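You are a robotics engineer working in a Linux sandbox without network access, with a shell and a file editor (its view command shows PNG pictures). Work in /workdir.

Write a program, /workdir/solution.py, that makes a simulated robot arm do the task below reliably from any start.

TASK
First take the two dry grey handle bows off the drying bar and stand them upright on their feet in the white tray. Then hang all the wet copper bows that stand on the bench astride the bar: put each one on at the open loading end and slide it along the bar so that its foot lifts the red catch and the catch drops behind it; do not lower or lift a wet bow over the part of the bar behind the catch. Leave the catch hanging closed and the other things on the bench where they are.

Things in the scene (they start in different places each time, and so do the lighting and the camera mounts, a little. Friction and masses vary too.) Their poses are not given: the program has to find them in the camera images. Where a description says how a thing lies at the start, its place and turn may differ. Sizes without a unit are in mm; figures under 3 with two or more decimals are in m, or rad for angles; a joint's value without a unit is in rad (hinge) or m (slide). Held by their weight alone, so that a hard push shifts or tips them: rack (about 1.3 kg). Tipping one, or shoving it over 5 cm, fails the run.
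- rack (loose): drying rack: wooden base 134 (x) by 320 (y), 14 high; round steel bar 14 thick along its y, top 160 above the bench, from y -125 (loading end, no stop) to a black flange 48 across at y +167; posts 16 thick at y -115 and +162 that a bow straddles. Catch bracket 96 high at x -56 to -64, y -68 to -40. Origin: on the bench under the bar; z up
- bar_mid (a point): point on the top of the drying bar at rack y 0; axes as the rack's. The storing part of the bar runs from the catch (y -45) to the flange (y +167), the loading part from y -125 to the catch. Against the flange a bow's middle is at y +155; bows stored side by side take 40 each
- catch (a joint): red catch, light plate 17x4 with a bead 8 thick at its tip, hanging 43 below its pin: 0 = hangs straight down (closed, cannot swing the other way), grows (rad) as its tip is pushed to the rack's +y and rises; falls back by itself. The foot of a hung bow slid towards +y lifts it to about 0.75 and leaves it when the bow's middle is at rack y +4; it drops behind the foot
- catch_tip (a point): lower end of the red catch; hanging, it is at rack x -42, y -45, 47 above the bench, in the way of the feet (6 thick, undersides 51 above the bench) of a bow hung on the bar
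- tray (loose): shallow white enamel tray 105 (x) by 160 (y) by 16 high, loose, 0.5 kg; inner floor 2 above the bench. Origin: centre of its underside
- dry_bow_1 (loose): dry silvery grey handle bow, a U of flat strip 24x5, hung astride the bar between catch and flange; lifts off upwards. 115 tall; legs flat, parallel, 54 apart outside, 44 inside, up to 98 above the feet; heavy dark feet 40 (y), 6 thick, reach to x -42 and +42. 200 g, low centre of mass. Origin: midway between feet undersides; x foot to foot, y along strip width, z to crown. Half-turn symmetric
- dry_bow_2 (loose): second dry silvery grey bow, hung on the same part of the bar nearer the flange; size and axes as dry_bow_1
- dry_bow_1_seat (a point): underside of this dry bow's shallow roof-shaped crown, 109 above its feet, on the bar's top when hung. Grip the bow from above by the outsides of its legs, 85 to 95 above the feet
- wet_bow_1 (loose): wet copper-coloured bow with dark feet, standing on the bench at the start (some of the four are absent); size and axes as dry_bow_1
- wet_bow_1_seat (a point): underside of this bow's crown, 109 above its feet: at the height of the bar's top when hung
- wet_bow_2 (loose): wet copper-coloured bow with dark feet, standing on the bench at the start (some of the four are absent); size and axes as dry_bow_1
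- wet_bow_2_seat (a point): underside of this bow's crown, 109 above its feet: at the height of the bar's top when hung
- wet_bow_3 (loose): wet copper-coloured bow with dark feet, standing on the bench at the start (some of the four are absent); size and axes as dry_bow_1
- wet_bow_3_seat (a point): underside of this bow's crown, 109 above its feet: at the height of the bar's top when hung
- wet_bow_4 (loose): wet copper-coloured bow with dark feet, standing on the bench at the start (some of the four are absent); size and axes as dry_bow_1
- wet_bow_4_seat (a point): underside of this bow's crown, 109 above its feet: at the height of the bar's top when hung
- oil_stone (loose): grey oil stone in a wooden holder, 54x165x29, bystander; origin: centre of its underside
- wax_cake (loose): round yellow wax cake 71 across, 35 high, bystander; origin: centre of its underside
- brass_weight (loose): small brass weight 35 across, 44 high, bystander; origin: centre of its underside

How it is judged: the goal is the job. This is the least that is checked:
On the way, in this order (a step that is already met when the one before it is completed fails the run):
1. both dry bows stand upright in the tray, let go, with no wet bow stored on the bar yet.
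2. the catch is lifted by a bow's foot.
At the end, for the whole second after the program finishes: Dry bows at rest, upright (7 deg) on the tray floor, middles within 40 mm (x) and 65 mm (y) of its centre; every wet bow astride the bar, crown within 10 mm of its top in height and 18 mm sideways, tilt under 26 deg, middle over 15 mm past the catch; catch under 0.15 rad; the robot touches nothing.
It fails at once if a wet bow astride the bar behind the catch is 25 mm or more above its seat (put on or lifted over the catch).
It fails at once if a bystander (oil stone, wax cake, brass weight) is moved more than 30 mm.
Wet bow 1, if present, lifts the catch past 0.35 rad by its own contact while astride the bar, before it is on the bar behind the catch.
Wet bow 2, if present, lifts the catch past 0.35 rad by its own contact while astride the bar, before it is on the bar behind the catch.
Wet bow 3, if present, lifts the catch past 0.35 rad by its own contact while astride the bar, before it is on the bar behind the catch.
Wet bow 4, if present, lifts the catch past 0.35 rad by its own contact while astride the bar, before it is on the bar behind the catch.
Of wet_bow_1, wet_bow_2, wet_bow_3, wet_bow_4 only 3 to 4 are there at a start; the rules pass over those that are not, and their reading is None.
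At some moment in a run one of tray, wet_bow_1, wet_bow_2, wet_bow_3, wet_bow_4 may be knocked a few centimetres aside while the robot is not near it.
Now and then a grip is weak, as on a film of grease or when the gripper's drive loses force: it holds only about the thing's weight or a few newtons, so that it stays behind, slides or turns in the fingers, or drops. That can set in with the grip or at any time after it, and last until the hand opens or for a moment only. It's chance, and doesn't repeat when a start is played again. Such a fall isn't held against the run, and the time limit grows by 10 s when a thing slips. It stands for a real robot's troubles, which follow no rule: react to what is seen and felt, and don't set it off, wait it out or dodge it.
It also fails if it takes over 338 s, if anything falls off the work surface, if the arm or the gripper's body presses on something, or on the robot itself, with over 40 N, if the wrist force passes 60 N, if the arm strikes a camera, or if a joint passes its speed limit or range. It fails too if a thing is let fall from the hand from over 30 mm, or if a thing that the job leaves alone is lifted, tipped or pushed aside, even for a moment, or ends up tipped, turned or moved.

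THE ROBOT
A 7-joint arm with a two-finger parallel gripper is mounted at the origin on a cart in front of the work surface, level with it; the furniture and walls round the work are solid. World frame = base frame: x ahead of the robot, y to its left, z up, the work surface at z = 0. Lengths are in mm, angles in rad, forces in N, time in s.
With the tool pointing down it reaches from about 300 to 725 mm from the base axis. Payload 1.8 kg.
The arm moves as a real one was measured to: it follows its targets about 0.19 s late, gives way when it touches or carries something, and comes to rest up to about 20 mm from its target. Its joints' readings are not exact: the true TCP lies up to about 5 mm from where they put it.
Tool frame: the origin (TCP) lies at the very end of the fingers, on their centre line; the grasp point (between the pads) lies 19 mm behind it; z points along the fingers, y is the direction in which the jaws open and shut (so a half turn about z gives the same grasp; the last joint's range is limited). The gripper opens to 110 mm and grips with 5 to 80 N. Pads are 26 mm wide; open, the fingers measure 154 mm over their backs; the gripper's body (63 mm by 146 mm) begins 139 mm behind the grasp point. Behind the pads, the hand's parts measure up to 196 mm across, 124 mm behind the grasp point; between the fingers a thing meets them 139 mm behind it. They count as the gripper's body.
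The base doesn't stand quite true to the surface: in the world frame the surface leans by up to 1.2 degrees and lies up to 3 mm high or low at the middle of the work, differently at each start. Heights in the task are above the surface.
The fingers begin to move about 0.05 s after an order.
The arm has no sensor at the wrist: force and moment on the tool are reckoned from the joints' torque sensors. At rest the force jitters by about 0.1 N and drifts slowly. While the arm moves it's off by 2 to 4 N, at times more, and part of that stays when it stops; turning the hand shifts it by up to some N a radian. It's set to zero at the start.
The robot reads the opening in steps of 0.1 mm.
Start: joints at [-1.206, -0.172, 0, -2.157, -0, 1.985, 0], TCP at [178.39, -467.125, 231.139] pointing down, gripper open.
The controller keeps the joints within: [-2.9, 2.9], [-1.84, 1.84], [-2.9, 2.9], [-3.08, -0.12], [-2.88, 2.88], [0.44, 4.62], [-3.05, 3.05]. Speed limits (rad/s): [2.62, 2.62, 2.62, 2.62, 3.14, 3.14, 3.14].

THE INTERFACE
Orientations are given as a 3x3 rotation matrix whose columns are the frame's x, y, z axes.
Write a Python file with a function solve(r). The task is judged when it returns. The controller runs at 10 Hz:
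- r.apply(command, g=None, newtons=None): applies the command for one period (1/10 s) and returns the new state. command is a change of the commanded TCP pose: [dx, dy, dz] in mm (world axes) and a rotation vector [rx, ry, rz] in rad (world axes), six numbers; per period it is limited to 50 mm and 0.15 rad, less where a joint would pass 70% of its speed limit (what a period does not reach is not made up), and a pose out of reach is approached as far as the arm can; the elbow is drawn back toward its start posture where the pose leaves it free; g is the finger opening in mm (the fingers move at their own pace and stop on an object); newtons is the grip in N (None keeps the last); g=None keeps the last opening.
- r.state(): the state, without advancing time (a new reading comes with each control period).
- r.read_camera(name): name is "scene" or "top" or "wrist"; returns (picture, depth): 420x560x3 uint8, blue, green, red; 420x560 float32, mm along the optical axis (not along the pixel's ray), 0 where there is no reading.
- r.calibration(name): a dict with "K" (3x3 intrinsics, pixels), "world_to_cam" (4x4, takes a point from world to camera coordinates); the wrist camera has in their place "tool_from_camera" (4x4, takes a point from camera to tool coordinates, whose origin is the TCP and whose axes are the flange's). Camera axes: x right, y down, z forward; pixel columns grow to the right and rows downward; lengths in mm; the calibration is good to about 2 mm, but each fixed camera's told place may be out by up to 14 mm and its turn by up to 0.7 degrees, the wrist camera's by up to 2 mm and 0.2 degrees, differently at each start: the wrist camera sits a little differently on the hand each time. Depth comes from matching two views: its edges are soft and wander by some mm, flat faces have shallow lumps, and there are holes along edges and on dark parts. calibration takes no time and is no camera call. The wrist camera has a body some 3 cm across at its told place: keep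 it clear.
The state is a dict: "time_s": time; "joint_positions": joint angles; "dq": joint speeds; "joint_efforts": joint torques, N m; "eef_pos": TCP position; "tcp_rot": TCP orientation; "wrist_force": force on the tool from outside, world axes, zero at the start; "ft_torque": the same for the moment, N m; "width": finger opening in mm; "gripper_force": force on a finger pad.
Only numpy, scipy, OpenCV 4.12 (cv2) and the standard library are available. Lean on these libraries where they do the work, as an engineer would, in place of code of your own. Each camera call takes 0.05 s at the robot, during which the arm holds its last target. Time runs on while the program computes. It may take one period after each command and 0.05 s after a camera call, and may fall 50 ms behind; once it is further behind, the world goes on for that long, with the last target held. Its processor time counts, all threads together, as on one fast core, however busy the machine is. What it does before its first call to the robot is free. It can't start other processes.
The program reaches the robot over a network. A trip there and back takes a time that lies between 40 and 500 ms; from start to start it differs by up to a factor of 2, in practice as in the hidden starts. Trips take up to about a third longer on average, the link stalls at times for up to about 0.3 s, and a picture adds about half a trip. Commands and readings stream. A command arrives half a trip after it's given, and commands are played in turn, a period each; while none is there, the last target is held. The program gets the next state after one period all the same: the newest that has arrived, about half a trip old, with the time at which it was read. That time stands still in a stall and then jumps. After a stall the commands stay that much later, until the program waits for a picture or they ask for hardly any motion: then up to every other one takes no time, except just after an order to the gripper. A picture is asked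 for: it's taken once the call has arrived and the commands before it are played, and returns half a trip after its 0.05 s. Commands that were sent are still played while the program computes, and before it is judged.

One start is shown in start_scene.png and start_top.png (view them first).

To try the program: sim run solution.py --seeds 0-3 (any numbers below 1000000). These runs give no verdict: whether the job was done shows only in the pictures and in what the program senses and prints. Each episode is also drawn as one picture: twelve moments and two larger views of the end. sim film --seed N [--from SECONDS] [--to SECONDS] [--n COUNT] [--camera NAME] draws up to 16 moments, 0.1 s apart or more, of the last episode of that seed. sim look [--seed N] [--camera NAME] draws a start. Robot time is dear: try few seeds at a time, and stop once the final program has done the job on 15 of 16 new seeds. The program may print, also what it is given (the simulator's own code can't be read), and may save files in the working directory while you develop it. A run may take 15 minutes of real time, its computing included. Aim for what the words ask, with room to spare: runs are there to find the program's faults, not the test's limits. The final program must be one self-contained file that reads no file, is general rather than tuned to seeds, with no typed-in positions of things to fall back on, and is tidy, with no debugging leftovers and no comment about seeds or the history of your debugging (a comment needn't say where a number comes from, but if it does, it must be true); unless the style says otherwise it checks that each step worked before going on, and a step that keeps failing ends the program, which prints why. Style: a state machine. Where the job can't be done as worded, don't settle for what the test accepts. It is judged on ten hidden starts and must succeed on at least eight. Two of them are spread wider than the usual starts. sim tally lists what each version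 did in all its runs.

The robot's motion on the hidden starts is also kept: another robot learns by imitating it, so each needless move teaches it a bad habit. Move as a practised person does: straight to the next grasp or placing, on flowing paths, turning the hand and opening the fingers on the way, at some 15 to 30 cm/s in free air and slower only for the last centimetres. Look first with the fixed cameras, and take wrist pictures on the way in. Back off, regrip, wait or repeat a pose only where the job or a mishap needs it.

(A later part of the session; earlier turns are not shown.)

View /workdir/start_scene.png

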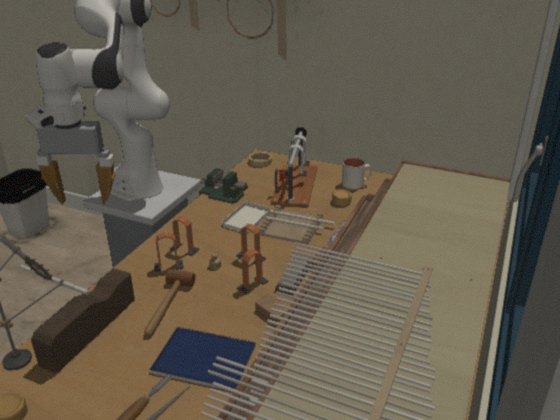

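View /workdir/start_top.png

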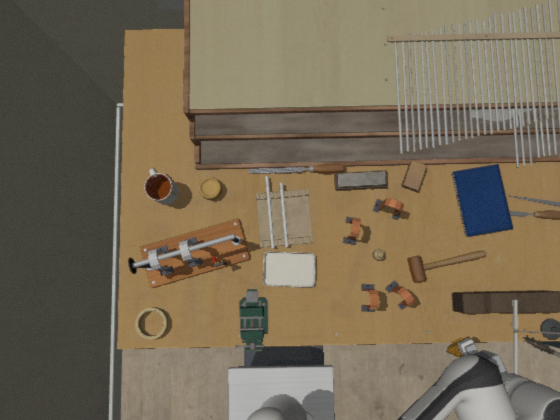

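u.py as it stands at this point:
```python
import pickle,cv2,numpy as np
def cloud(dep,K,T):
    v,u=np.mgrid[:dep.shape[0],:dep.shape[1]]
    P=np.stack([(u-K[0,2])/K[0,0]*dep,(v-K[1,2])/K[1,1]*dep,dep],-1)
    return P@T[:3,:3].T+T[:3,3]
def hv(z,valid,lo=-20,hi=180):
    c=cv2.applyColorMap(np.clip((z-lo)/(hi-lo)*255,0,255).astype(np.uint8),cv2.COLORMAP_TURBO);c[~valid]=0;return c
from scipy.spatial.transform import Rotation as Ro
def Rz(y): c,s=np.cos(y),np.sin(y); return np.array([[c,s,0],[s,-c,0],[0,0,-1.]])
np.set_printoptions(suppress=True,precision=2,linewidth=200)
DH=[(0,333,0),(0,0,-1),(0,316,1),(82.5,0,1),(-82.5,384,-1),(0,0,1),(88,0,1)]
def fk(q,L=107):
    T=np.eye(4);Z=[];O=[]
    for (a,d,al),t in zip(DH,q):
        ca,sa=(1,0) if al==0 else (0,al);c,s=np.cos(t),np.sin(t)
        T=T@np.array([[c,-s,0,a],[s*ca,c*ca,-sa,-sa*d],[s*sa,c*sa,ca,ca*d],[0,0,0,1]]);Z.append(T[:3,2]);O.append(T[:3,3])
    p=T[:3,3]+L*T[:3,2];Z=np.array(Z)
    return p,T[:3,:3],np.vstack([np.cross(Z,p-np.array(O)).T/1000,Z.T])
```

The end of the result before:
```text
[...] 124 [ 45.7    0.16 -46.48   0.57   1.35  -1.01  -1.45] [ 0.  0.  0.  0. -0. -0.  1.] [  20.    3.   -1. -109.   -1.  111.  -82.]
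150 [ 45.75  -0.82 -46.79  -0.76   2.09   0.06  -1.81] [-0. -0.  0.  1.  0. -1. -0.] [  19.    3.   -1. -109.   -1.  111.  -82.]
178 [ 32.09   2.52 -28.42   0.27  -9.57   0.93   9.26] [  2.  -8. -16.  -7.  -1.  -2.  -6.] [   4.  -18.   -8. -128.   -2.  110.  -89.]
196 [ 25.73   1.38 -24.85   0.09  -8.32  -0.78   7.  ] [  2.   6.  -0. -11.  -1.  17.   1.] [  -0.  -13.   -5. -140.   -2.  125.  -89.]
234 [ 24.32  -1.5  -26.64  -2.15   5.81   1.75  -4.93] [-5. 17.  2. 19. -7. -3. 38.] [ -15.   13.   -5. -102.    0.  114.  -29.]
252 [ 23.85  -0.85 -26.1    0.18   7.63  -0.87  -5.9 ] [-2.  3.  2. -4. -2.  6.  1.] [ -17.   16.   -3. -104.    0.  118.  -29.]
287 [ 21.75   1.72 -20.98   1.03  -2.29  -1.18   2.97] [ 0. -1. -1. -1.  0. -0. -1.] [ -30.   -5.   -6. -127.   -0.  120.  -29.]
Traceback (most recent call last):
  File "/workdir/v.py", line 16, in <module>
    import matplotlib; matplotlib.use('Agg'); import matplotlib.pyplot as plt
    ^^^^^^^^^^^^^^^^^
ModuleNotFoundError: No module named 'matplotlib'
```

```bash
cd /workdir; cat > fit.py <<'E'
from u import *
d=pickle.load(open('data/e0.pkl','rb'));log=d['log']
cuts=[0]+[p[3] for p in d['pics']]
t=np.array([l[2]['time_s'] for l in log]);tc=np.zeros(len(log))
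for a,b in zip(cuts,cuts[1:]):
    i=np.arange(a,b);tc[a:b]=np.percentile(t[a:b]-.1*i,80)+.1*i
C=np.array([np.r_[l[0],l[1]] for l in log]);M=np.array([l[2]['joint_positions'] for l in log]);V=np.array([l[2]['dq'] for l in log]);TQ=np.array([l[2]['joint_efforts'] for l in log])
W=np.array([1000,1000,1000,150,150,150])
for w in (0.001,0.003,0.006):
  for dl in (0.1,0.15,0.2,0.25):
    s=np.zeros(7);A=[];B=[]
    for i in range(1,len(log)):
        s=np.clip(s+(M[i]-M[i-1])/w,-1,1)
        c=[np.interp(t[i]-dl,tc,C[:,k]) for k in range(4)]
        p,R,J=fk(M[i],348.3);e=np.r_[(c[:3]-p)/1000,Ro.from_matrix(Rz(c[3])@R.T).as_rotvec()]
        if i<10:continue
        A.append(W[:,None]*np.hstack([J*V[i],J*s,J]));B.append(W*e)
    A=np.vstack(A);B=np.concatenate(B);x=np.linalg.lstsq(A,B,rcond=None)[0]
    print(w,dl,(B-A@x).reshape(-1,6).std(0),x[:7],np.degrees(x[7:14]),np.degrees(x[14:]))
E
python3 fit.py
```

```text
0.001 0.1 [8.51 6.95 6.54 1.74 1.9  4.73] [0.39 0.39 0.24 0.4  0.49 0.47 0.42] [-0.69  0.05 -0.28  0.    0.06 -0.03  0.53] [-1.72 -0.73  1.03  0.01  0.46  0.17  0.17]
0.001 0.15 [7.55 5.95 5.52 1.72 1.78 3.97] [0.33 0.35 0.19 0.37 0.43 0.43 0.38] [-0.58  0.05 -0.16  0.03  0.06  0.03  0.54] [-1.8  -0.71  1.15  0.04  0.46  0.15  0.17]
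0.001 0.2 [6.71 5.19 4.67 1.69 1.66 3.33] [0.27 0.31 0.14 0.33 0.37 0.38 0.34] [-0.47  0.04 -0.04  0.06  0.06  0.1   0.56] [-1.87 -0.7   1.27  0.08  0.45  0.14  0.17]
0.001 0.25 [6.06 4.75 4.06 1.66 1.56 2.88] [0.21 0.27 0.08 0.28 0.32 0.34 0.29] [-0.38  0.04  0.06  0.09  0.07  0.15  0.57] [-1.88 -0.68  1.31  0.11  0.45  0.12  0.17]
0.003 0.1 [8.5  6.83 6.54 1.78 1.92 4.76] [0.39 0.39 0.24 0.41 0.49 0.47 0.43] [-0.77  0.03 -0.31 -0.02  0.02 -0.05  0.34] [-1.8  -0.72  1.06  0.02  0.47  0.16  0.09]
0.003 0.15 [7.54 5.86 5.53 1.76 1.79 4.02] [0.34 0.35 0.19 0.37 0.44 0.43 0.39] [-0.65  0.04 -0.19  0.02  0.01  0.01  0.37] [-1.9  -0.71  1.21  0.05  0.47  0.15  0.1 ]
0.003 0.2 [6.7  5.14 4.69 1.75 1.68 3.41] [0.28 0.31 0.13 0.33 0.38 0.39 0.34] [-0.54  0.04 -0.07  0.05  0.01  0.08  0.4 ] [-1.98 -0.69  1.35  0.09  0.47  0.14  0.1 ]
0.003 0.25 [6.05 4.73 4.07 1.72 1.58 2.98] [0.22 0.27 0.08 0.28 0.33 0.34 0.29] [-0.44  0.04  0.02  0.08  0.01  0.13  0.42] [-2.   -0.68  1.41  0.11  0.47  0.12  0.11]
0.006 0.1 [8.5  6.7  6.53 1.82 1.92 4.73] [0.4  0.39 0.24 0.41 0.5  0.47 0.43] [-0.8   0.   -0.37 -0.05 -0.03 -0.06  0.28] [-1.85 -0.7   1.1   0.03  0.48  0.14  0.08]
0.006 0.15 [7.53 5.75 5.54 1.81 1.8  4.  ] [0.34 0.35 0.19 0.37 0.44 0.43 0.39] [-0.7   0.02 -0.25  0.   -0.05  0.01  0.31] [-2.   -0.69  1.3   0.07  0.49  0.13  0.08]
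0.006 0.2 [6.68 5.07 4.71 1.81 1.68 3.41] [0.28 0.32 0.14 0.33 0.39 0.39 0.34] [-0.59  0.04 -0.14  0.05 -0.07  0.08  0.35] [-2.13 -0.68  1.48  0.1   0.49  0.12  0.09]
0.006 0.25 [6.04 4.69 4.09 1.79 1.58 3.  ] [0.23 0.27 0.09 0.29 0.34 0.34 0.3 ] [-0.51  0.05 -0.04  0.09 -0.07  0.13  0.38] [-2.19 -0.67  1.58  0.13  0.49  0.11  0.09]
```

```bash
cd /workdir; cat > fit.py <<'E'
from u import *
d=pickle.load(open('data/e0.pkl','rb'));log=d['log']
cuts=[0]+[p[3] for p in d['pics']]
t=np.array([l[2]['time_s'] for l in log]);tc=np.zeros(len(log))
for a,b in zip(cuts,cuts[1:]):
    i=np.arange(a,b);tc[a:b]=np.percentile(t[a:b]-.1*i,80)+.1*i
C=np.array([np.r_[l[0],l[1]] for l in log]);M=np.array([l[2]['joint_positions'] for l in log]);V=np.array([l[2]['dq'] for l in log]);TQ=np.array([l[2]['joint_efforts'] for l in log])
W=np.array([1000,1000,1000,150,150,150])
for n in (200,):
 for w in (0.001,0.003,0.008):
  for dl in (0.25,0.3,0.35,0.4):
    s=np.zeros(7);A=[];B=[]
    for i in range(1,n):
        s=np.clip(s+(M[i]-M[i-1])/w,-1,1)
        c=[np.interp(t[i]-dl,tc,C[:,k]) for k in range(4)]
        p,R,J=fk(M[i],348.3);e=np.r_[(c[:3]-p)/1000,Ro.from_matrix(Rz(c[3])@R.T).as_rotvec()]
        if i<10:continue
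        A.append(W[:,None]*np.hstack([J*V[i],J*s,J]));B.append(W*e)
    A=np.vstack(A);B=np.concatenate(B);x=np.linalg.lstsq(A,B,rcond=None)[0]
    print(w,dl,(B-A@x).reshape(-1,6).std(0),x[:7],np.degrees(x[7:14]),np.degrees(x[14:]))
for i in (57,75,98,111,124,137,150,178,196,234,252,287):
    p,R,J=fk(M[i],348.3);e=np.r_[(C[i,:3]-p)/1000,Ro.from_matrix(Rz(C[i,3])@R.T).as_rotvec()]
    print(i,np.degrees(np.linalg.pinv(J)@e),np.degrees(M[i]-M[i-10]),TQ[i])
E
python3 fit.py
```

```text
0.001 0.25 [2.65 2.69 2.34 1.3  1.29 1.05] [0.15 0.22 0.15 0.23 0.24 0.26 0.22] [-0.14  0.02 -0.07  0.12  0.32  0.33  0.44] [-1.46 -0.65  1.33  0.19  0.44 -0.03 -0.13]
0.001 0.3 [2.45 2.27 1.95 1.28 1.24 0.97] [0.1  0.17 0.09 0.18 0.18 0.21 0.17] [-0.06  0.03  0.01  0.15  0.32  0.37  0.47] [-1.6  -0.62  1.5   0.24  0.44 -0.05 -0.12]
0.001 0.35 [2.34 2.11 1.79 1.24 1.21 0.98] [0.05 0.12 0.04 0.13 0.13 0.16 0.12] [-0.01  0.03  0.05  0.17  0.33  0.39  0.5 ] [-1.63 -0.61  1.54  0.26  0.44 -0.06 -0.11]
0.001 0.4 [2.3  2.07 1.73 1.22 1.18 1.  ] [-0.01  0.08 -0.01  0.08  0.08  0.1   0.07] [0.02 0.03 0.08 0.19 0.34 0.42 0.53] [-1.65 -0.61  1.58  0.28  0.44 -0.07 -0.1 ]
0.003 0.25 [2.68 2.67 2.4  1.32 1.27 1.08] [0.16 0.22 0.14 0.23 0.25 0.26 0.22] [-0.17  0.03 -0.08  0.12  0.28  0.33  0.39] [-1.52 -0.65  1.38  0.2   0.44 -0.04 -0.16]
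0.003 0.3 [2.48 2.27 2.01 1.3  1.23 1.  ] [0.1  0.17 0.09 0.18 0.19 0.21 0.17] [-0.09  0.04  0.    0.16  0.29  0.37  0.43] [-1.67 -0.62  1.56  0.25  0.45 -0.06 -0.14]
0.003 0.35 [2.37 2.13 1.84 1.27 1.2  1.01] [0.05 0.12 0.04 0.13 0.14 0.16 0.12] [-0.03  0.05  0.04  0.19  0.31  0.4   0.47] [-1.71 -0.61  1.62  0.28  0.45 -0.07 -0.12]
0.003 0.4 [2.33 2.09 1.76 1.24 1.18 1.03] [-0.01  0.08 -0.01  0.08  0.09  0.1   0.07] [0.01 0.05 0.07 0.21 0.32 0.43 0.51] [-1.74 -0.6   1.66  0.3   0.45 -0.08 -0.11]
0.008 0.25 [2.73 2.65 2.46 1.37 1.26 1.13] [0.17 0.22 0.14 0.23 0.27 0.26 0.22] [-0.22  0.03 -0.1   0.11  0.22  0.33  0.34] [-1.64 -0.64  1.47  0.22  0.46 -0.05 -0.18]
0.008 0.3 [2.53 2.29 2.09 1.35 1.22 1.05] [0.11 0.17 0.09 0.18 0.21 0.21 0.17] [-0.14  0.06 -0.03  0.17  0.23  0.38  0.4 ] [-1.84 -0.61  1.71  0.28  0.46 -0.07 -0.16]
0.008 0.35 [2.43 2.17 1.93 1.33 1.18 1.05] [0.05 0.12 0.04 0.13 0.16 0.16 0.12] [-0.09  0.07  0.01  0.21  0.25  0.42  0.44] [-1.92 -0.6   1.81  0.31  0.46 -0.09 -0.13]
0.008 0.4 [2.39 2.15 1.84 1.31 1.16 1.06] [-0.    0.08 -0.01  0.08  0.11  0.11  0.07] [-0.05  0.09  0.03  0.25  0.27  0.46  0.49] [-1.98 -0.59  1.89  0.33  0.47 -0.09 -0.11]
57 [ 0.17  0.78  0.1   2.17 -0.61 -1.5  -0.65] [10.    8.3  -3.71 10.05 -2.63 -2.64 -6.31] [  2.9  -37.17   2.89  30.26   1.67   4.37   0.01]
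75 [ 0.14 -0.5   0.02 -0.13 -0.1   1.02  0.8 ] [ 5.25  2.82 -3.8  -2.29  0.    4.81  0.9 ] [  2.97 -41.59   2.89  28.31   2.06   4.95   0.6 ]
98 [-0.14 -1.61 -0.02 -1.26  1.1   1.29 -1.2 ] [-3.94 -2.75 -3.26 -3.59  0.33  0.9  -7.39] [  2.26 -38.38   2.87  27.44   3.02   4.77  -0.01]
111 [-0.09 -1.34  0.01 -0.92  1.05  1.16 -0.73] [-0.    0.    0.4  -0.    0.05  0.05 -0.  ] [  2.75 -38.53   3.98  27.91   3.33   4.76   0.23]
124 [-0.07 -1.07 -0.   -0.58  1.02  1.04 -0.25] [-0.    0.    0.45  0.    0.03  0.05 -0.  ] [  2.8  -38.22   4.12  28.33   3.42   4.95   0.44]
137 [-0.12 -0.23 -0.04  0.46  1.04  0.7  -0.42] [-0.08 -0.   -0.   -0.   -0.    0.13  0.  ] [  2.37 -37.57   3.84  29.19   3.33   5.06   0.4 ]
150 [-0.11 -0.39 -0.03  0.74  1.04  0.   -0.43] [-0.03  0.    0.01  0.27  0.   -0.    0.  ] [  1.93 -38.52   3.52  30.     3.12   4.84   0.37]
178 [-0.08 -1.4   0.01 -0.37 -0.63 -0.54 -0.66] [-5.04 -4.4  -0.9  -3.55 -0.78 -0.65 -2.22] [  1.46 -24.64   3.96  27.21   2.11   3.3   -0.05]
196 [ 0.1  -0.59 -0.34 -0.15  0.73  1.01 -1.14] [-1.86  4.48  1.47 -7.05 -0.   11.14 -0.34] [  1.33 -25.31   2.98  26.32   2.79   4.63  -0.02]
234 [-0.22  0.64 -0.    2.09  1.08 -1.56  0.44] [-2.64 12.31 -1.43 14.04  1.12 -1.06 22.53] [  0.34 -42.44   1.2   29.66   2.4    3.79   0.62]
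252 [-0.12 -0.35  0.02 -0.26  0.72  1.19  0.46] [-0.9   1.9   0.96 -2.01 -0.    3.64  0.08] [  0.25 -43.56   1.69  27.03   1.9    4.65   0.61]
287 [-0.11 -1.53 -0.09 -1.04 -0.61  1.2  -0.77] [-1.32 -0.43  1.06 -0.53 -0.    0.11 -0.07] [ -0.01 -31.48   1.72  25.8    0.8    4.15  -0.23]
```

```bash
cd /workdir; cat > fit.py <<'E'
from u import *
d=pickle.load(open('data/e0.pkl','rb'));log=d['log']
cuts=[0]+[p[3] for p in d['pics']]
t=np.array([l[2]['time_s'] for l in log]);tc=np.zeros(len(log))
for a,b in zip(cuts,cuts[1:]):
    i=np.arange(a,b);tc[a:b]=np.percentile(t[a:b]-.1*i,80)+.1*i
C=np.array([np.r_[l[0],l[1]] for l in log]);M=np.array([l[2]['joint_positions'] for l in log]);V=np.array([l[2]['dq'] for l in log]);TQ=np.array([l[2]['joint_efforts'] for l in log])
W=np.array([1000,1000,1000,200,200,200])
Kq=np.diag([40,30,50,25,35,25,10.])
use=[i for i in range(10,288) if not 200<i<232 and not 240<i<248 and not 252<i<280]
for kx,kr in ((400,15),(750,15),(1500,15),(750,0),(750,40)):
 for w in (0.0005,0.003):
  for dl in (0.3,):
    s=np.zeros(7);A=[];B=[]
    for i in range(1,288):
        s=np.clip(s+(M[i]-M[i-1])/w,-1,1)
        c=[np.interp(t[i]-dl,tc,C[:,k]) for k in range(4)]
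        p,R,J=fk(M[i],348.3);e=np.r_[(c[:3]-p)/1000,Ro.from_matrix(Rz(c[3])@R.T).as_rotvec()]
        if i not in use:continue
        Jf=fk(M[i],107)[2]
        G=J@np.linalg.inv(Kq+Jf.T@np.diag([kx]*3+[kr]*3)@Jf)
        wt=1/(1+5*np.abs(V[i]).max())
        A.append(wt*W[:,None]*np.hstack([J*V[i],G*s,G,G@Jf[2][:,None]]));B.append(wt*W*e)
    A=np.vstack(A);B=np.concatenate(B);x=np.linalg.lstsq(A,B,rcond=None)[0]
    print(kx,kr,w,(B-A@x).reshape(-1,6).std(0),B.reshape(-1,6).std(0),x[:7],x[7:14],x[14:])
E
python3 fit.py
```

```text
400 15 0.0005 [1.59 1.4  1.02 0.88 0.61 0.83] [3.52 4.68 2.86 2.4  1.64 2.98] [0.11 0.15 0.09 0.16 0.17 0.17 0.16] [-0.55  0.61 -0.27  0.49  0.52  0.47  0.27] [-0.92 -1.89  0.65  1.55  0.3   0.42  0.06  0.48]
400 15 0.003 [1.65 1.44 1.09 0.92 0.62 1.08] [3.52 4.68 2.86 2.4  1.64 2.98] [0.11 0.15 0.09 0.16 0.19 0.18 0.17] [-0.55  0.55 -0.28  0.48  0.48  0.46  0.19] [-0.91 -1.9   0.62  1.59  0.3   0.42  0.01  0.46]
750 15 0.0005 [1.58 1.37 1.   0.86 0.57 0.79] [3.52 4.68 2.86 2.4  1.64 2.98] [0.11 0.15 0.09 0.16 0.17 0.17 0.17] [-1.22  0.92 -0.86  0.85  0.58  0.48  0.26] [-1.36 -2.95  0.78  2.62  0.25  0.54  0.07  0.96]
750 15 0.003 [1.63 1.4  1.07 0.89 0.59 1.03] [3.52 4.68 2.86 2.4  1.64 2.98] [0.11 0.16 0.09 0.17 0.19 0.18 0.17] [-1.24  0.83 -0.88  0.82  0.54  0.47  0.19] [-1.32 -2.97  0.7   2.69  0.26  0.55  0.02  0.93]
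1500 15 0.0005 [1.78 1.31 1.06 0.86 0.75 0.76] [3.52 4.68 2.86 2.4  1.64 2.98] [0.1  0.16 0.1  0.18 0.15 0.19 0.17] [-1.89  1.39 -1.87  0.77  0.67  0.42  0.26] [-1.66 -3.41  0.94  2.97  0.19  0.58  0.07  5.42]
1500 15 0.003 [1.8  1.34 1.1  0.89 0.76 0.99] [3.52 4.68 2.86 2.4  1.64 2.98] [0.1  0.16 0.1  0.18 0.17 0.2  0.18] [-1.94  1.28 -2.    0.75  0.63  0.4   0.19] [-1.61 -3.45  0.85  3.05  0.21  0.58  0.02  5.36]
750 0 0.0005 [1.65 1.37 0.96 0.89 0.67 0.74] [3.52 4.68 2.86 2.4  1.64 2.98] [0.1  0.15 0.11 0.17 0.17 0.18 0.18] [-0.64  0.8  -0.83  0.96  0.4   0.33  0.1 ] [-0.99 -2.58  0.74  2.33  0.18  0.3  -0.01  1.14]
750 0 0.003 [1.69 1.4  1.03 0.93 0.67 0.9 ] [3.52 4.68 2.86 2.4  1.64 2.98] [0.1  0.16 0.1  0.17 0.18 0.19 0.18] [-0.82  0.73 -0.91  0.95  0.39  0.32  0.08] [-1.04 -2.6   0.69  2.41  0.18  0.31 -0.02  1.11]
750 40 0.0005 [1.58 1.37 1.14 0.87 0.57 0.88] [3.52 4.68 2.86 2.4  1.64 2.98] [0.11 0.15 0.09 0.16 0.17 0.17 0.16] [-1.2   0.91 -0.53  0.65  0.77  0.66  0.53] [-1.5  -3.18  0.95  2.78  0.41  0.91  0.17  1.45]
750 40 0.003 [1.64 1.41 1.21 0.89 0.6  1.14] [3.52 4.68 2.86 2.4  1.64 2.98] [0.11 0.16 0.09 0.17 0.19 0.18 0.17] [-1.15  0.83 -0.51  0.59  0.7   0.64  0.37] [-1.43 -3.27  0.84  2.87  0.43  0.92  0.06  1.31]
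```

```bash
cd /workdir; cat > p1.py <<'E'
"""Unload the dry bows into the tray, then thread the wet bows onto the drying bar.

Lengths are in mm and angles in rad. Places are given in the bench frame: the
world frame tilted and shifted so that the measured bench top is z = 0.
"""
from collections import deque
from dataclasses import dataclass

import cv2
import numpy as np
from scipy import ndimage
from scipy.spatial.transform import Rotation

# Bow
BOW_HEIGHT = 115.0
BOW_WIDTH = 54.0
SEAT_HEIGHT = 109.0
GRIP_HEIGHT = 71.0          # TCP above the feet; the pads' middle is 19 higher

# Rack (y along the bar, towards the flange)
BAR_TOP = 160.0
BAR_START = -125.0
BAR_END = 167.0
HUNG_FEET = BAR_TOP - SEAT_HEIGHT

# Tray
TRAY_SIZE = (105.0, 160.0)
TRAY_RIM = 16.0
TRAY_FLOOR = 2.0

# Hand and motion
OPENING = 80.0
GRIP_FORCE = 40.0
PERIOD = 0.1
FAST, MEDIUM, SLOW = 280.0, 150.0, 60.0
ACCELERATION = 550.0
LEVER = 210.0               # mm of travel that count as much as one rad of turn


class Blocked(Exception):
    """The hand met something that should not be there."""


class GripLost(Exception):
    """The bow is no longer between the pads."""


def wrap(angle, period=2 * np.pi):
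    return (angle + period / 2) % period - period / 2


def turn2d(angle):
    c, s = np.cos(angle), np.sin(angle)
    return np.array([[c, -s], [s, c]])


@dataclass
class Spot:
    """A thing's place on the bench; `heading` is the direction of its y axis."""
    xy: np.ndarray
    heading: float

    def outer(self, x, y):
        return self.xy + turn2d(self.heading - np.pi / 2) @ (x, y)

    def inner(self, xy):
        return (xy - self.xy) @ turn2d(self.heading - np.pi / 2)


class Bench:
    """The bench frame, from the plane z = a x + b y + c in world coordinates."""

    def __init__(self, plane=(0.0, 0.0, 0.0)):
        a, b, c = self.plane = np.asarray(plane)
        self.rot = Rotation.from_rotvec([b, -a, 0.0]).as_matrix()
        self.origin = np.array([0.0, 0.0, c])

    @classmethod
    def fit(cls, points, prior):
        """The dominant plane among the points that lie near the prior one."""
        terms = np.c_[points[:, :2], np.ones(len(points))]
        rise = points[:, 2] - terms @ prior.plane
        near = np.abs(rise) < 40
        if near.sum() < 200:
            return prior
        plane = prior.plane + (0, 0, np.percentile(rise[near], 40))
        for band in (14, 9, 6, 4, 3, 3):
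            near = np.abs(points[:, 2] - terms @ plane) < band
            plane = np.linalg.lstsq(terms[near], points[near, 2], rcond=None)[0]
        return cls(plane)

    def to_world(self, p):
        return self.rot @ p + self.origin

    def from_world(self, p):
        return (p - self.origin) @ self.rot


# --------------------------------------------------------------------------
# Motion
# --------------------------------------------------------------------------

def jacobian(q, reach):
    """Jacobian (m, rad) of the point `reach` m along the last joint's axis."""
    links = ((0, .333, 0), (0, 0, -1), (0, .316, 1), (.0825, 0, 1),
             (-.0825, .384, -1), (0, 0, 1), (.088, 0, 1))
    frame, axes, origins = np.eye(4), [], []
    for (a, d, sa), angle in zip(links, q):
        ca, c, s = 1 - abs(sa), np.cos(angle), np.sin(angle)
        frame = frame @ np.array([[c, -s, 0, a],
                                  [s * ca, c * ca, -sa, -sa * d],
                                  [s * sa, c * sa, ca, ca * d],
                                  [0, 0, 0, 1]])
        axes.append(frame[:3, 2])
        origins.append(frame[:3, 3])
    axes = np.array(axes)
    arms = origins[-1] + reach * axes[-1] - np.array(origins)
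    return np.vstack([np.cross(axes, arms).T, axes.T])


@dataclass
class Leg:
    """A straight stretch to `pose`; `blend` rounds the corner at its end."""
    pose: np.ndarray
    speed: float = FAST
    blend: float = 0.0


def pose_of(xy, z, yaw, pitch=0.0):
    """A hand pose: TCP, heading of the tool's x axis, turn about the jaw axis."""
    return np.array([xy[0], xy[1], z, yaw, pitch])


def travel(step):
    step = np.asarray(step)
    return np.maximum(np.linalg.norm(step[..., :3], axis=-1),
                      LEVER * np.linalg.norm(step[..., 3:], axis=-1))


def plan_path(start, legs):
    """One pose per period along the legs, with rounded corners, from rest to rest."""
    corners, kept = [start], []
    for leg in legs:
        if travel(leg.pose - corners[-1]) > 0.3:
            corners.append(leg.pose)
            kept.append(leg)
    if not kept:
        return []
    lengths = travel(np.diff(corners, axis=0))
    points, limits, used = [start], [0.0], 0.0
    for i, leg in enumerate(kept):
        a, b = corners[i], corners[i + 1]
        last = i + 1 == len(kept)
        back = 0.0 if last else min(leg.blend, lengths[i] - used)
        entry = b + (a - b) * back / lengths[i]
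        count = int(np.ceil(travel(entry - points[-1]) / 1.5 - 0.01))
        points.extend(np.linspace(points[-1], entry, count + 1)[1:])
        limits.extend([leg.speed] * count)
        used = 0.0
        if back > 0.5:
            share = 0.9 if i + 2 == len(kept) else 0.5
            used = min(leg.blend, share * lengths[i + 1])
            out = b + (corners[i + 2] - b) * used / lengths[i + 1]
            t = np.linspace(0, 1, int((back + used) / 1.5) + 3)[1:, None]
            points.extend((1 - t) ** 2 * entry + 2 * t * (1 - t) * b + t ** 2 * out)
            limits.extend(leg.speed + t[:, 0] * (kept[i + 1].speed - leg.speed))
    points, speed = np.array(points), np.array(limits)
    steps = np.diff(points, axis=0)
    ds = np.maximum(travel(steps), 1e-6)
    bend = np.linalg.norm(np.diff(steps[:, :3] / ds[:, None], axis=0), axis=1) / ds[1:]
    speed[1:-1] = np.minimum(speed[1:-1], np.sqrt(1.6 * ACCELERATION / (bend + 1e-6)))
    speed[-1] = 0.0
    for i in range(1, len(speed)):
        speed[i] = min(speed[i], np.sqrt(speed[i - 1] ** 2 + 2 * ACCELERATION * ds[i - 1]))
    for i in range(len(speed) - 2, -1, -1):
        speed[i] = min(speed[i], np.sqrt(speed[i + 1] ** 2 + 2 * ACCELERATION * ds[i]))
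    times = np.r_[0, np.cumsum(2 * ds / np.maximum(speed[1:] + speed[:-1], 20.0))]
    ticks = np.linspace(0, times[-1], int(np.ceil(times[-1] / PERIOD)) + 1)[1:]
    return np.stack([np.interp(ticks, times, column) for column in points.T], axis=1)


class Arm:
    """Streams poses to the robot and makes up for its joint friction and sag."""

    # How far each joint stays behind its target when it is moving.
    FRICTION = np.radians([0.0, 0.5, 0.0, 0.7, 0.6, 0.8, 0.6])
    TCP_REACH = 0.3483
    METRES = np.array([1e-3, 1e-3, 1e-3, 1, 1, 1])
    WEIGHT = np.array([1, 1, 1, LEVER, LEVER, LEVER])
    TRIM_LIMIT = np.array([22, 22, 22, 0.06, 0.06, 0.06])
    FORCE_LIMIT = 24.0

    def __init__(self, robot):
        self.robot = robot
        self.state = robot.state()
        self.bench = Bench()
        rot = self.state["tcp_rot"]
        self.pose = np.r_[self.state["eef_pos"], np.arctan2(rot[1, 0], rot[0, 0]), 0.0]
        self.wanted = self.sent = self.in_world(self.pose)
        self.expected = deque([self.wanted] * 7, maxlen=7)
        self.drag = np.zeros(7)
        self.trim = np.zeros(6)
        self.opening = None
        self.holding = False

    def in_world(self, pose):
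        rot = (Rotation.from_matrix(self.bench.rot)
               * Rotation.from_euler("ZXY", [pose[3], np.pi, pose[4]]))
        return self.bench.to_world(pose[:3]), rot

    def measured(self):
        return self.state["eef_pos"], Rotation.from_matrix(self.state["tcp_rot"])

    @staticmethod
    def minus(a, b):
        return np.r_[a[0] - b[0], (a[1] * b[1].inv()).as_rotvec()]

    @staticmethod
    def plus(a, step):
        return a[0] + step[:3], Rotation.from_rotvec(step[3:]) * a[1]

    def position(self):
        return self.bench.from_world(self.state["eef_pos"])

    def speed(self):
        twist = jacobian(self.state["joint_positions"], self.TCP_REACH) @ self.state["dq"]
        return np.linalg.norm(twist / self.METRES * self.WEIGHT)

    def rebase(self, bench):
        self.pose = np.r_[bench.from_world(self.wanted[0]), self.pose[3:]]
        self.bench = bench

    def pass_period(self):
        """Advance the first-order model of where the arm ought to be."""
        last = self.expected[-1]
        self.expected.append(self.plus(last, 0.45 * self.minus(self.wanted, last)))

    def correct(self):
        """Integrate the error to the nearest point of the recently expected path."""
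        here = self.measured()
        errors = np.array([self.minus(e, here) for e in list(self.expected)[:5]]) * self.WEIGHT
        spans = np.diff(errors, axis=0)
        t = np.clip(-(errors[:-1] * spans).sum(1) / ((spans ** 2).sum(1) + 1e-9), 0, 1)
        nearest = errors[:-1] + t[:, None] * spans
        error = nearest[np.argmin((nearest ** 2).sum(1))]
        pace = np.linalg.norm(spans, axis=1).mean() / PERIOD
        step = np.clip(error, -8, 8) / self.WEIGHT * 0.2 / (1 + (pace / 180) ** 2)
        self.trim = np.clip(self.trim + step, -self.TRIM_LIMIT, self.TRIM_LIMIT)

    def tick(self, pose=None, correct=True, guard=True):
        """Send one period's command."""
        if pose is not None:
            self.pose = pose
        wanted = self.in_world(self.pose)
        jac = jacobian(self.state["joint_positions"], self.TCP_REACH)
        joints = np.linalg.pinv(jac) @ (self.minus(wanted, self.wanted) * self.METRES)
        self.drag = np.clip(self.drag + np.clip(joints / 0.004, -0.8, 0.8), -1, 1)
        self.wanted = wanted
        lead = jac @ (self.FRICTION * self.drag) / self.METRES
        step = self.minus(self.plus(wanted, self.trim + lead), self.sent)
        step[:3] *= min(1.0, 48 / (np.linalg.norm(step[:3]) + 1e-9))
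        step[3:] *= min(1.0, 0.148 / (np.linalg.norm(step[3:]) + 1e-9))
        self.sent = self.plus(self.sent, step)
        before = self.state["time_s"]
        self.state = self.robot.apply(step, self.opening, GRIP_FORCE)
        self.pass_period()
        if correct and self.state["time_s"] > before:
            self.correct()
        if self.holding and self.state["width"] < BOW_WIDTH - 8:
            self.holding = False
            raise GripLost
        if guard and np.linalg.norm(self.state["wrist_force"]) > self.FORCE_LIMIT:
            raise Blocked

    def move(self, *legs, guard=True):
        for pose in plan_path(self.pose, legs):
            self.tick(pose, guard=guard)

    def error(self):
        """What is left to go, in the tool's axes."""
        return self.wanted[1].inv().apply(self.wanted[0] - self.state["eef_pos"])

    def settle(self, tolerance, periods=20):
        for _ in range(periods):
            if np.all(np.abs(self.error()) < tolerance):
                return True
            self.tick()
        return False

    def steady(self):
        """Let the arm run out, so that a picture and the joint readings agree."""
        for i in range(12):
            if i >= 2 and self.speed() < 45:
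                return
            self.tick(correct=False)

    def picture(self, name):
        frames = self.robot.read_camera(name)
        self.state = self.robot.state()
        for _ in range(4):
            self.pass_period()
        return frames

    def close(self):
        """Close the fingers; True if they stopped on a bow's legs."""
        self.opening = 0.0
        widths = []
        for _ in range(20):
            self.tick(correct=False)
            widths.append(self.state["width"])
            if widths[-1] < 40 or (widths[-1] < OPENING - 8 and len(widths) > 1
                                   and 0 <= widths[-2] - widths[-1] < 1.0
                                   and self.state["gripper_force"] > 1.0):
                break
        self.holding = abs(widths[-1] - BOW_WIDTH) < 5
        return self.holding

    def release(self):
        self.holding = False
        self.opening = OPENING
        for _ in range(2):
            self.tick(correct=False)


# --------------------------------------------------------------------------
# Seeing
# --------------------------------------------------------------------------

class View:
    """A picture with each pixel's place in the bench frame."""

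    def __init__(self, frames, intrinsics, world_from_camera, prior, keep_tilt=False):
        self.image, depth = frames
        self.K = intrinsics
        rows, cols = np.indices(depth.shape, dtype=np.float32)
        k = intrinsics.astype(np.float32)
        self.in_camera = np.dstack([(cols - k[0, 2]) / k[0, 0] * depth,
                                    (rows - k[1, 2]) / k[1, 1] * depth, depth])
        self.valid = depth > 0
        sample = self.in_camera[::4, ::4][self.valid[::4, ::4]]
        sample = sample @ world_from_camera[:3, :3].T + world_from_camera[:3, 3]
        self.bench = Bench.fit(sample[np.hypot(sample[:, 0], sample[:, 1]) < 800], prior)
        self.bench_from_camera = np.c_[self.bench.rot.T @ world_from_camera[:3, :3],
                                       self.bench.from_world(world_from_camera[:3, 3])]
        self.points = cv2.transform(self.in_camera, self.bench_from_camera)
        self.height = self.points[..., 2]
        self.hsv = cv2.cvtColor(cv2.blur(self.image, (3, 3)), cv2.COLOR_BGR2HSV)

    def blobs(self, mask, least):
        """Masks of the connected patches; single missing pixels don't split them."""
        mask = mask & self.valid
        joined = cv2.dilate(mask.view(np.uint8), np.ones((3, 3), np.uint8))
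        _, labels = cv2.connectedComponents(joined)
        labels = labels * mask
        sizes = np.bincount(labels.ravel())
        return [labels == i for i in np.flatnonzero(sizes >= least) if i]

    def colour(self, mask):
        """'wet' for copper, 'dry' for silvery grey, else None."""
        hue, saturation, value = np.median(self.hsv[mask], axis=0)
        if saturation > 100 and hue < 17:
            return "wet"
        return "dry" if saturation < 45 else None

    def plan_view(self, values, centre, z, half, cell):
        """Resample a per-pixel quantity onto a square of the plane at height z."""
        rot, eye = self.bench_from_camera[:, :3], self.bench_from_camera[:, 3]
        corner = np.r_[centre - half, z]
        homography = self.K @ rot.T @ np.c_[[cell, 0, 0], [0, cell, 0], corner - eye]
        size = int(2 * half / cell) + 1
        return cv2.warpPerspective(values.astype(np.float32), homography, (size, size),
                                   flags=cv2.INTER_LINEAR | cv2.WARP_INVERSE_MAP)


def long_axis(xy):
    """Middle, direction, length and breadth of an evenly filled oblong patch."""
    spread, axes = np.linalg.eigh(np.cov(xy.T))
    breadth, length = np.sqrt(12 * np.maximum(spread, 0))
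    return xy.mean(axis=0), np.arctan2(axes[1, 1], axes[0, 1]), length, breadth
E
cat > dev.py <<'E'


# ---- development recorder ----
import pickle as _pk, os as _os
_solve=solve
class _Rec:
    def __init__(s,r): s.r=r;s.log=[];s.pics=[]
    def state(s): return s.r.state()
    def calibration(s,n): return s.r.calibration(n)
    def apply(s,c,g=None,newtons=None):
        g,newtons=_hook(s,g,newtons)
        st=s.r.apply(c,g,newtons);a=_ARM[0]
        s.log.append(dict(c=np.array(c),g=g,s=st,want=(a.wanted[0],a.wanted[1].as_matrix()),sent=(a.sent[0],a.sent[1].as_matrix()),trim=a.trim.copy(),drag=a.drag.copy(),pose=a.pose.copy(),tag=_TAG[0]));return st
    def read_camera(s,n):
        f=s.r.read_camera(n);s.pics.append(dict(name=n,f=(f[0],f[1]),s=s.r.state(),i=len(s.log),tag=_TAG[0]));return f
_ARM=[None];_TAG=['']
def _hook(s,g,n): return g,n
_ai=Arm.__init__
def _init(self,r): _ai(self,r);_ARM[0]=self
Arm.__init__=_init
def solve(r):
    R=_Rec(r)
    try: _solve(R)
    finally:
        k=int(r.calibration('top')['world_to_cam'][2,3]*1000)%100000
        print('REC',k)
        _pk.dump(dict(log=R.log,pics=R.pics,cal={n:r.calibration(n) for n in ('top','wrist','scene')}),open('data/r%d.pkl'%k,'wb'))
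E
cat > p2.py <<'E'

def solve(r):
    arm=Arm(r); wc=r.calibration('wrist')
    def look():
        arm.steady(); f=arm.picture('wrist');T=np.eye(4);T[:3,:3]=arm.state['tcp_rot'];T[:3,3]=arm.state['eef_pos']
        v=View(f,wc['K'],T@wc['tool_from_camera'],arm.bench);arm.rebase(v.bench);print(v.bench.plane);return v
    arm.picture('top');arm.opening=OPENING
    y=np.radians(101)
    arm.move(Leg(pose_of((505,330),270,y)));v=look()
    m=max(v.blobs((v.height>150)&(v.height<185),100),key=np.sum);c,a,l,b=long_axis(v.points[m][:,:2]);a=y+wrap(a-y,np.pi)
    rack=Spot(c,a);q=rack.inner(v.points[m][:,:2]);rack=Spot(rack.outer(0,q[:,1].min()+125),a);q=rack.inner(v.points[m][:,:2])
    w=q[(abs(q[:,0])>12)];y0=w[:,1].min();yb=w[w[:,1]<y0+30,1].mean();print(rack,yb)
    p=rack.outer(0,yb)
    arm.move(Leg(pose_of(p,200,a),FAST,40),Leg(pose_of(p,122,a),MEDIUM));print(arm.settle((2.5,3,3)),arm.error());look();print(arm.close())
    arm.move(Leg(pose_of(p,275,a),FAST,40),Leg(pose_of((450,-70),210,1.5)));v=look()
    m=max(v.blobs((v.height<12)&(v.height>-9)&(v.hsv[...,1]<40),100),key=np.sum);rc=cv2.minAreaRect(v.points[m][:,:2]);print(rc)
    p=np.array(rc[0])+(0,-10);t=1.5+wrap(np.radians(rc[2])-1.5,np.pi/2)
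    arm.move(Leg(pose_of(p,130,t),MEDIUM,40),Leg(pose_of(p,73,t),SLOW));print(arm.settle((3,2,2)),arm.error());arm.release();look()
    for g,ya,slot in (((591,-209),8,148),((409,-296),-6,106)):
        ya=np.radians(ya);up=arm.pose.copy();up[2]+=85
        arm.move(Leg(up,FAST,35),Leg(pose_of(g,165,ya)));v=look()
        bs=[long_axis(v.points[m][:,:2]) for m in v.blobs((v.height>102)&(v.height<125),200)];print(bs)
        p,t,_,_=min(bs,key=lambda b:np.linalg.norm(b[0]-g));t=ya+wrap(t+np.pi/2-ya,np.pi)
        arm.move(Leg(pose_of(p,130,t),MEDIUM,25),Leg(pose_of(p,71,t),MEDIUM));print(arm.settle((2.5,3,3)),arm.error());print(arm.close())
        arm.move(Leg(pose_of(p,225,t),FAST,40),Leg(pose_of(rack.outer(0,-165),211,a)));look()
        arm.move(Leg(pose_of(rack.outer(0,-120),125,a),MEDIUM,35),Leg(pose_of(rack.outer(0,slot),125,a),110));print(arm.settle((3,3,3)),arm.error());arm.release();look()
    up=arm.pose.copy();up[2]+=85;arm.move(Leg(up));look()
E
cat p1.py p2.py dev.py > t.py; time sim run t.py --seeds 0
```

```text
seed 0: stopped at 11.82 s: the program stopped with an error, or used up its computing time (11.82 s)
  peaks (forces smoothed over 0.04 s; joint_speed as a share of its limit): {'wrist_N': 2.93, 'joint_speed': 0.28}
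  printed:
    Traceback (most recent call last):
      File "/workdir/t.py", line 429, in solve
        try: _solve(R)
             ~~~~~~^^^
      File "/workdir/t.py", line 395, in solve
        m=max(v.blobs((v.height<12)&(v.height>-9)&(v.hsv[...,1]<40),100),key=np.sum);rc=cv2.minAreaRect(v.points[m][:,:2]);print(rc)
                                                                                        ~~~~~~~~~~~~~~~^^^^^^^^^^^^^^^^^^^
    cv2.error: OpenCV(4.12.0) /io/opencv/modules/imgproc/src/convhull.cpp:143: error: (-215:Assertion failed) total >= 0 && (depth == CV_32F || depth == CV_32S) in function 'convexHull'
    
    [ 0.00358495  0.01414812 -0.43049395]
    Spot(xy=array([527.89279142, 290.9310549 ]), heading=np.float64(1.8076363560963737)) 51.45414256006075
    True [-0.84536326 -1.82695802 -2.18882733]
    [ 0.00358404  0.01560563 -0.26874718]
    True
    [0.00422201 0.00996117 0.38413765]
    REC 79367
seed 0 drawn, picture: /workdir/pics/film_14_0.png
1 run

real	0m15.889s
user	0m0.033s
sys	0m0.008s
```

```bash
cd /workdir; sed -i 's/cv2.minAreaRect(v.points\[m\]\[:,:2\])/cv2.minAreaRect(v.points[m][:,:2].astype(np.float32))/' p2.py; sed -i 's/        self.image, depth = frames/        self.image, depth = frames[0], frames[1].astype(np.float32)/' p1.py;  cat p1.py p2.py dev.py > t.py; time sim run t.py --seeds 0; cat > show.py <<'E'
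from u import *
import sys
d=pickle.load(open(f'data/r{sys.argv[1]}.pkl','rb'));ims=[]
sel=[int(a) for a in sys.argv[2:] if a!='d']
for k,p in enumerate(d['pics']):
    if sel and k not in sel: continue
    im,dep=p['f'];c=d['cal'][p['name']];im=im.copy()
    if p['name']=='wrist':
        T=np.eye(4);T[:3,:3]=p['s']['tcp_rot'];T[:3,3]=p['s']['eef_pos'];T=T@c['tool_from_camera']
    else:T=np.linalg.inv(c['world_to_cam'])
    cv2.putText(im,f"{k} {p['s']['time_s']:.1f} {p['tag']}",(5,410),0,.6,(255,255,255),1)
    ims.append(im)
    if 'd' in sys.argv: ims.append(hv(cloud(dep,c['K'],T)[...,2],dep>0))
n=4 if len(ims)>6 else 2
while len(ims)%n:ims.append(ims[0]*0)
o=np.vstack([np.hstack(ims[i:i+n]) for i in range(0,len(ims),n)])
if n==4:o=cv2.resize(o,None,fx=.85,fy=.85,interpolation=cv2.INTER_AREA)
cv2.imwrite('a.png',o)
E
python3 show.py 79367 d 2 3 4 6 7 9 10 11
```

View /workdir/a.png

```text
seed 0: ran (50.52 s, 0.06 s of it while the program computed)
  peaks (forces smoothed over 0.04 s; joint_speed as a share of its limit): {'wrist_N': 6.59, 'joint_speed': 0.35}
  printed:
    [ 0.00358495  0.01414812 -0.43049395]
    Spot(xy=array([527.89279142, 290.9310549 ]), heading=np.float64(1.8076363560963737)) 51.45414256006075
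    True [-0.84536326 -1.82695802 -2.18882733]
    [ 0.00358404  0.01560563 -0.26874718]
    True
    [0.00422201 0.00996117 0.38413765]
    ((453.7550354003906, -55.84284210205078), (156.1663818359375, 104.70115661621094), 84.58614349365234)
    True [ 0.49873152 -0.86482102  1.69590036]
    [  0.03499597   0.01234755 -10.17845178]
    [ 0.00625495  0.01248935 -0.15702025]
    [(array([ 585.9031 , -213.15143], dtype=float32), np.float64(1.6950035089028246), np.float64(47.5679165045377), np.float64(22.596215974729123)), (array([ 587.6339 , -405.34082], dtype=float32), np.float64(2.375613442636051), np.float64(46.53867197970201), np.float64(23.946868877743608))]
    False [-1.59048456  0.10278179  3.52752902]
    True
    [ 0.00519213  0.01271115 -0.67100517]
    False [ 8.78704587 -2.3807914   0.20390172]
    [ 0.00264116  0.01482698 -0.05076841]
    [0.00670955 0.01164243 0.19059487]
    [(array([ 402.2368, -301.7927], dtype=float32), np.float64(1.440646460683949), np.float64(47.079683984059386), np.float64(22.678030443182482))]
    False [-6.16259215 -3.08353912  3.44678612]
    True
    [ 0.00473384  0.01320364 -0.34697632]
    True [ 1.66143841 -0.0933665  -1.36940373]
    [ 0.00313827  0.01515919 -0.24085902]
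    [ 0.00247603  0.01538304 -0.38086018]
    REC 79367
seed 0 drawn, picture: /workdir/pics/film_15_0.png
1 run

real	0m49.598s
user	0m0.022s
sys	0m0.008s
```

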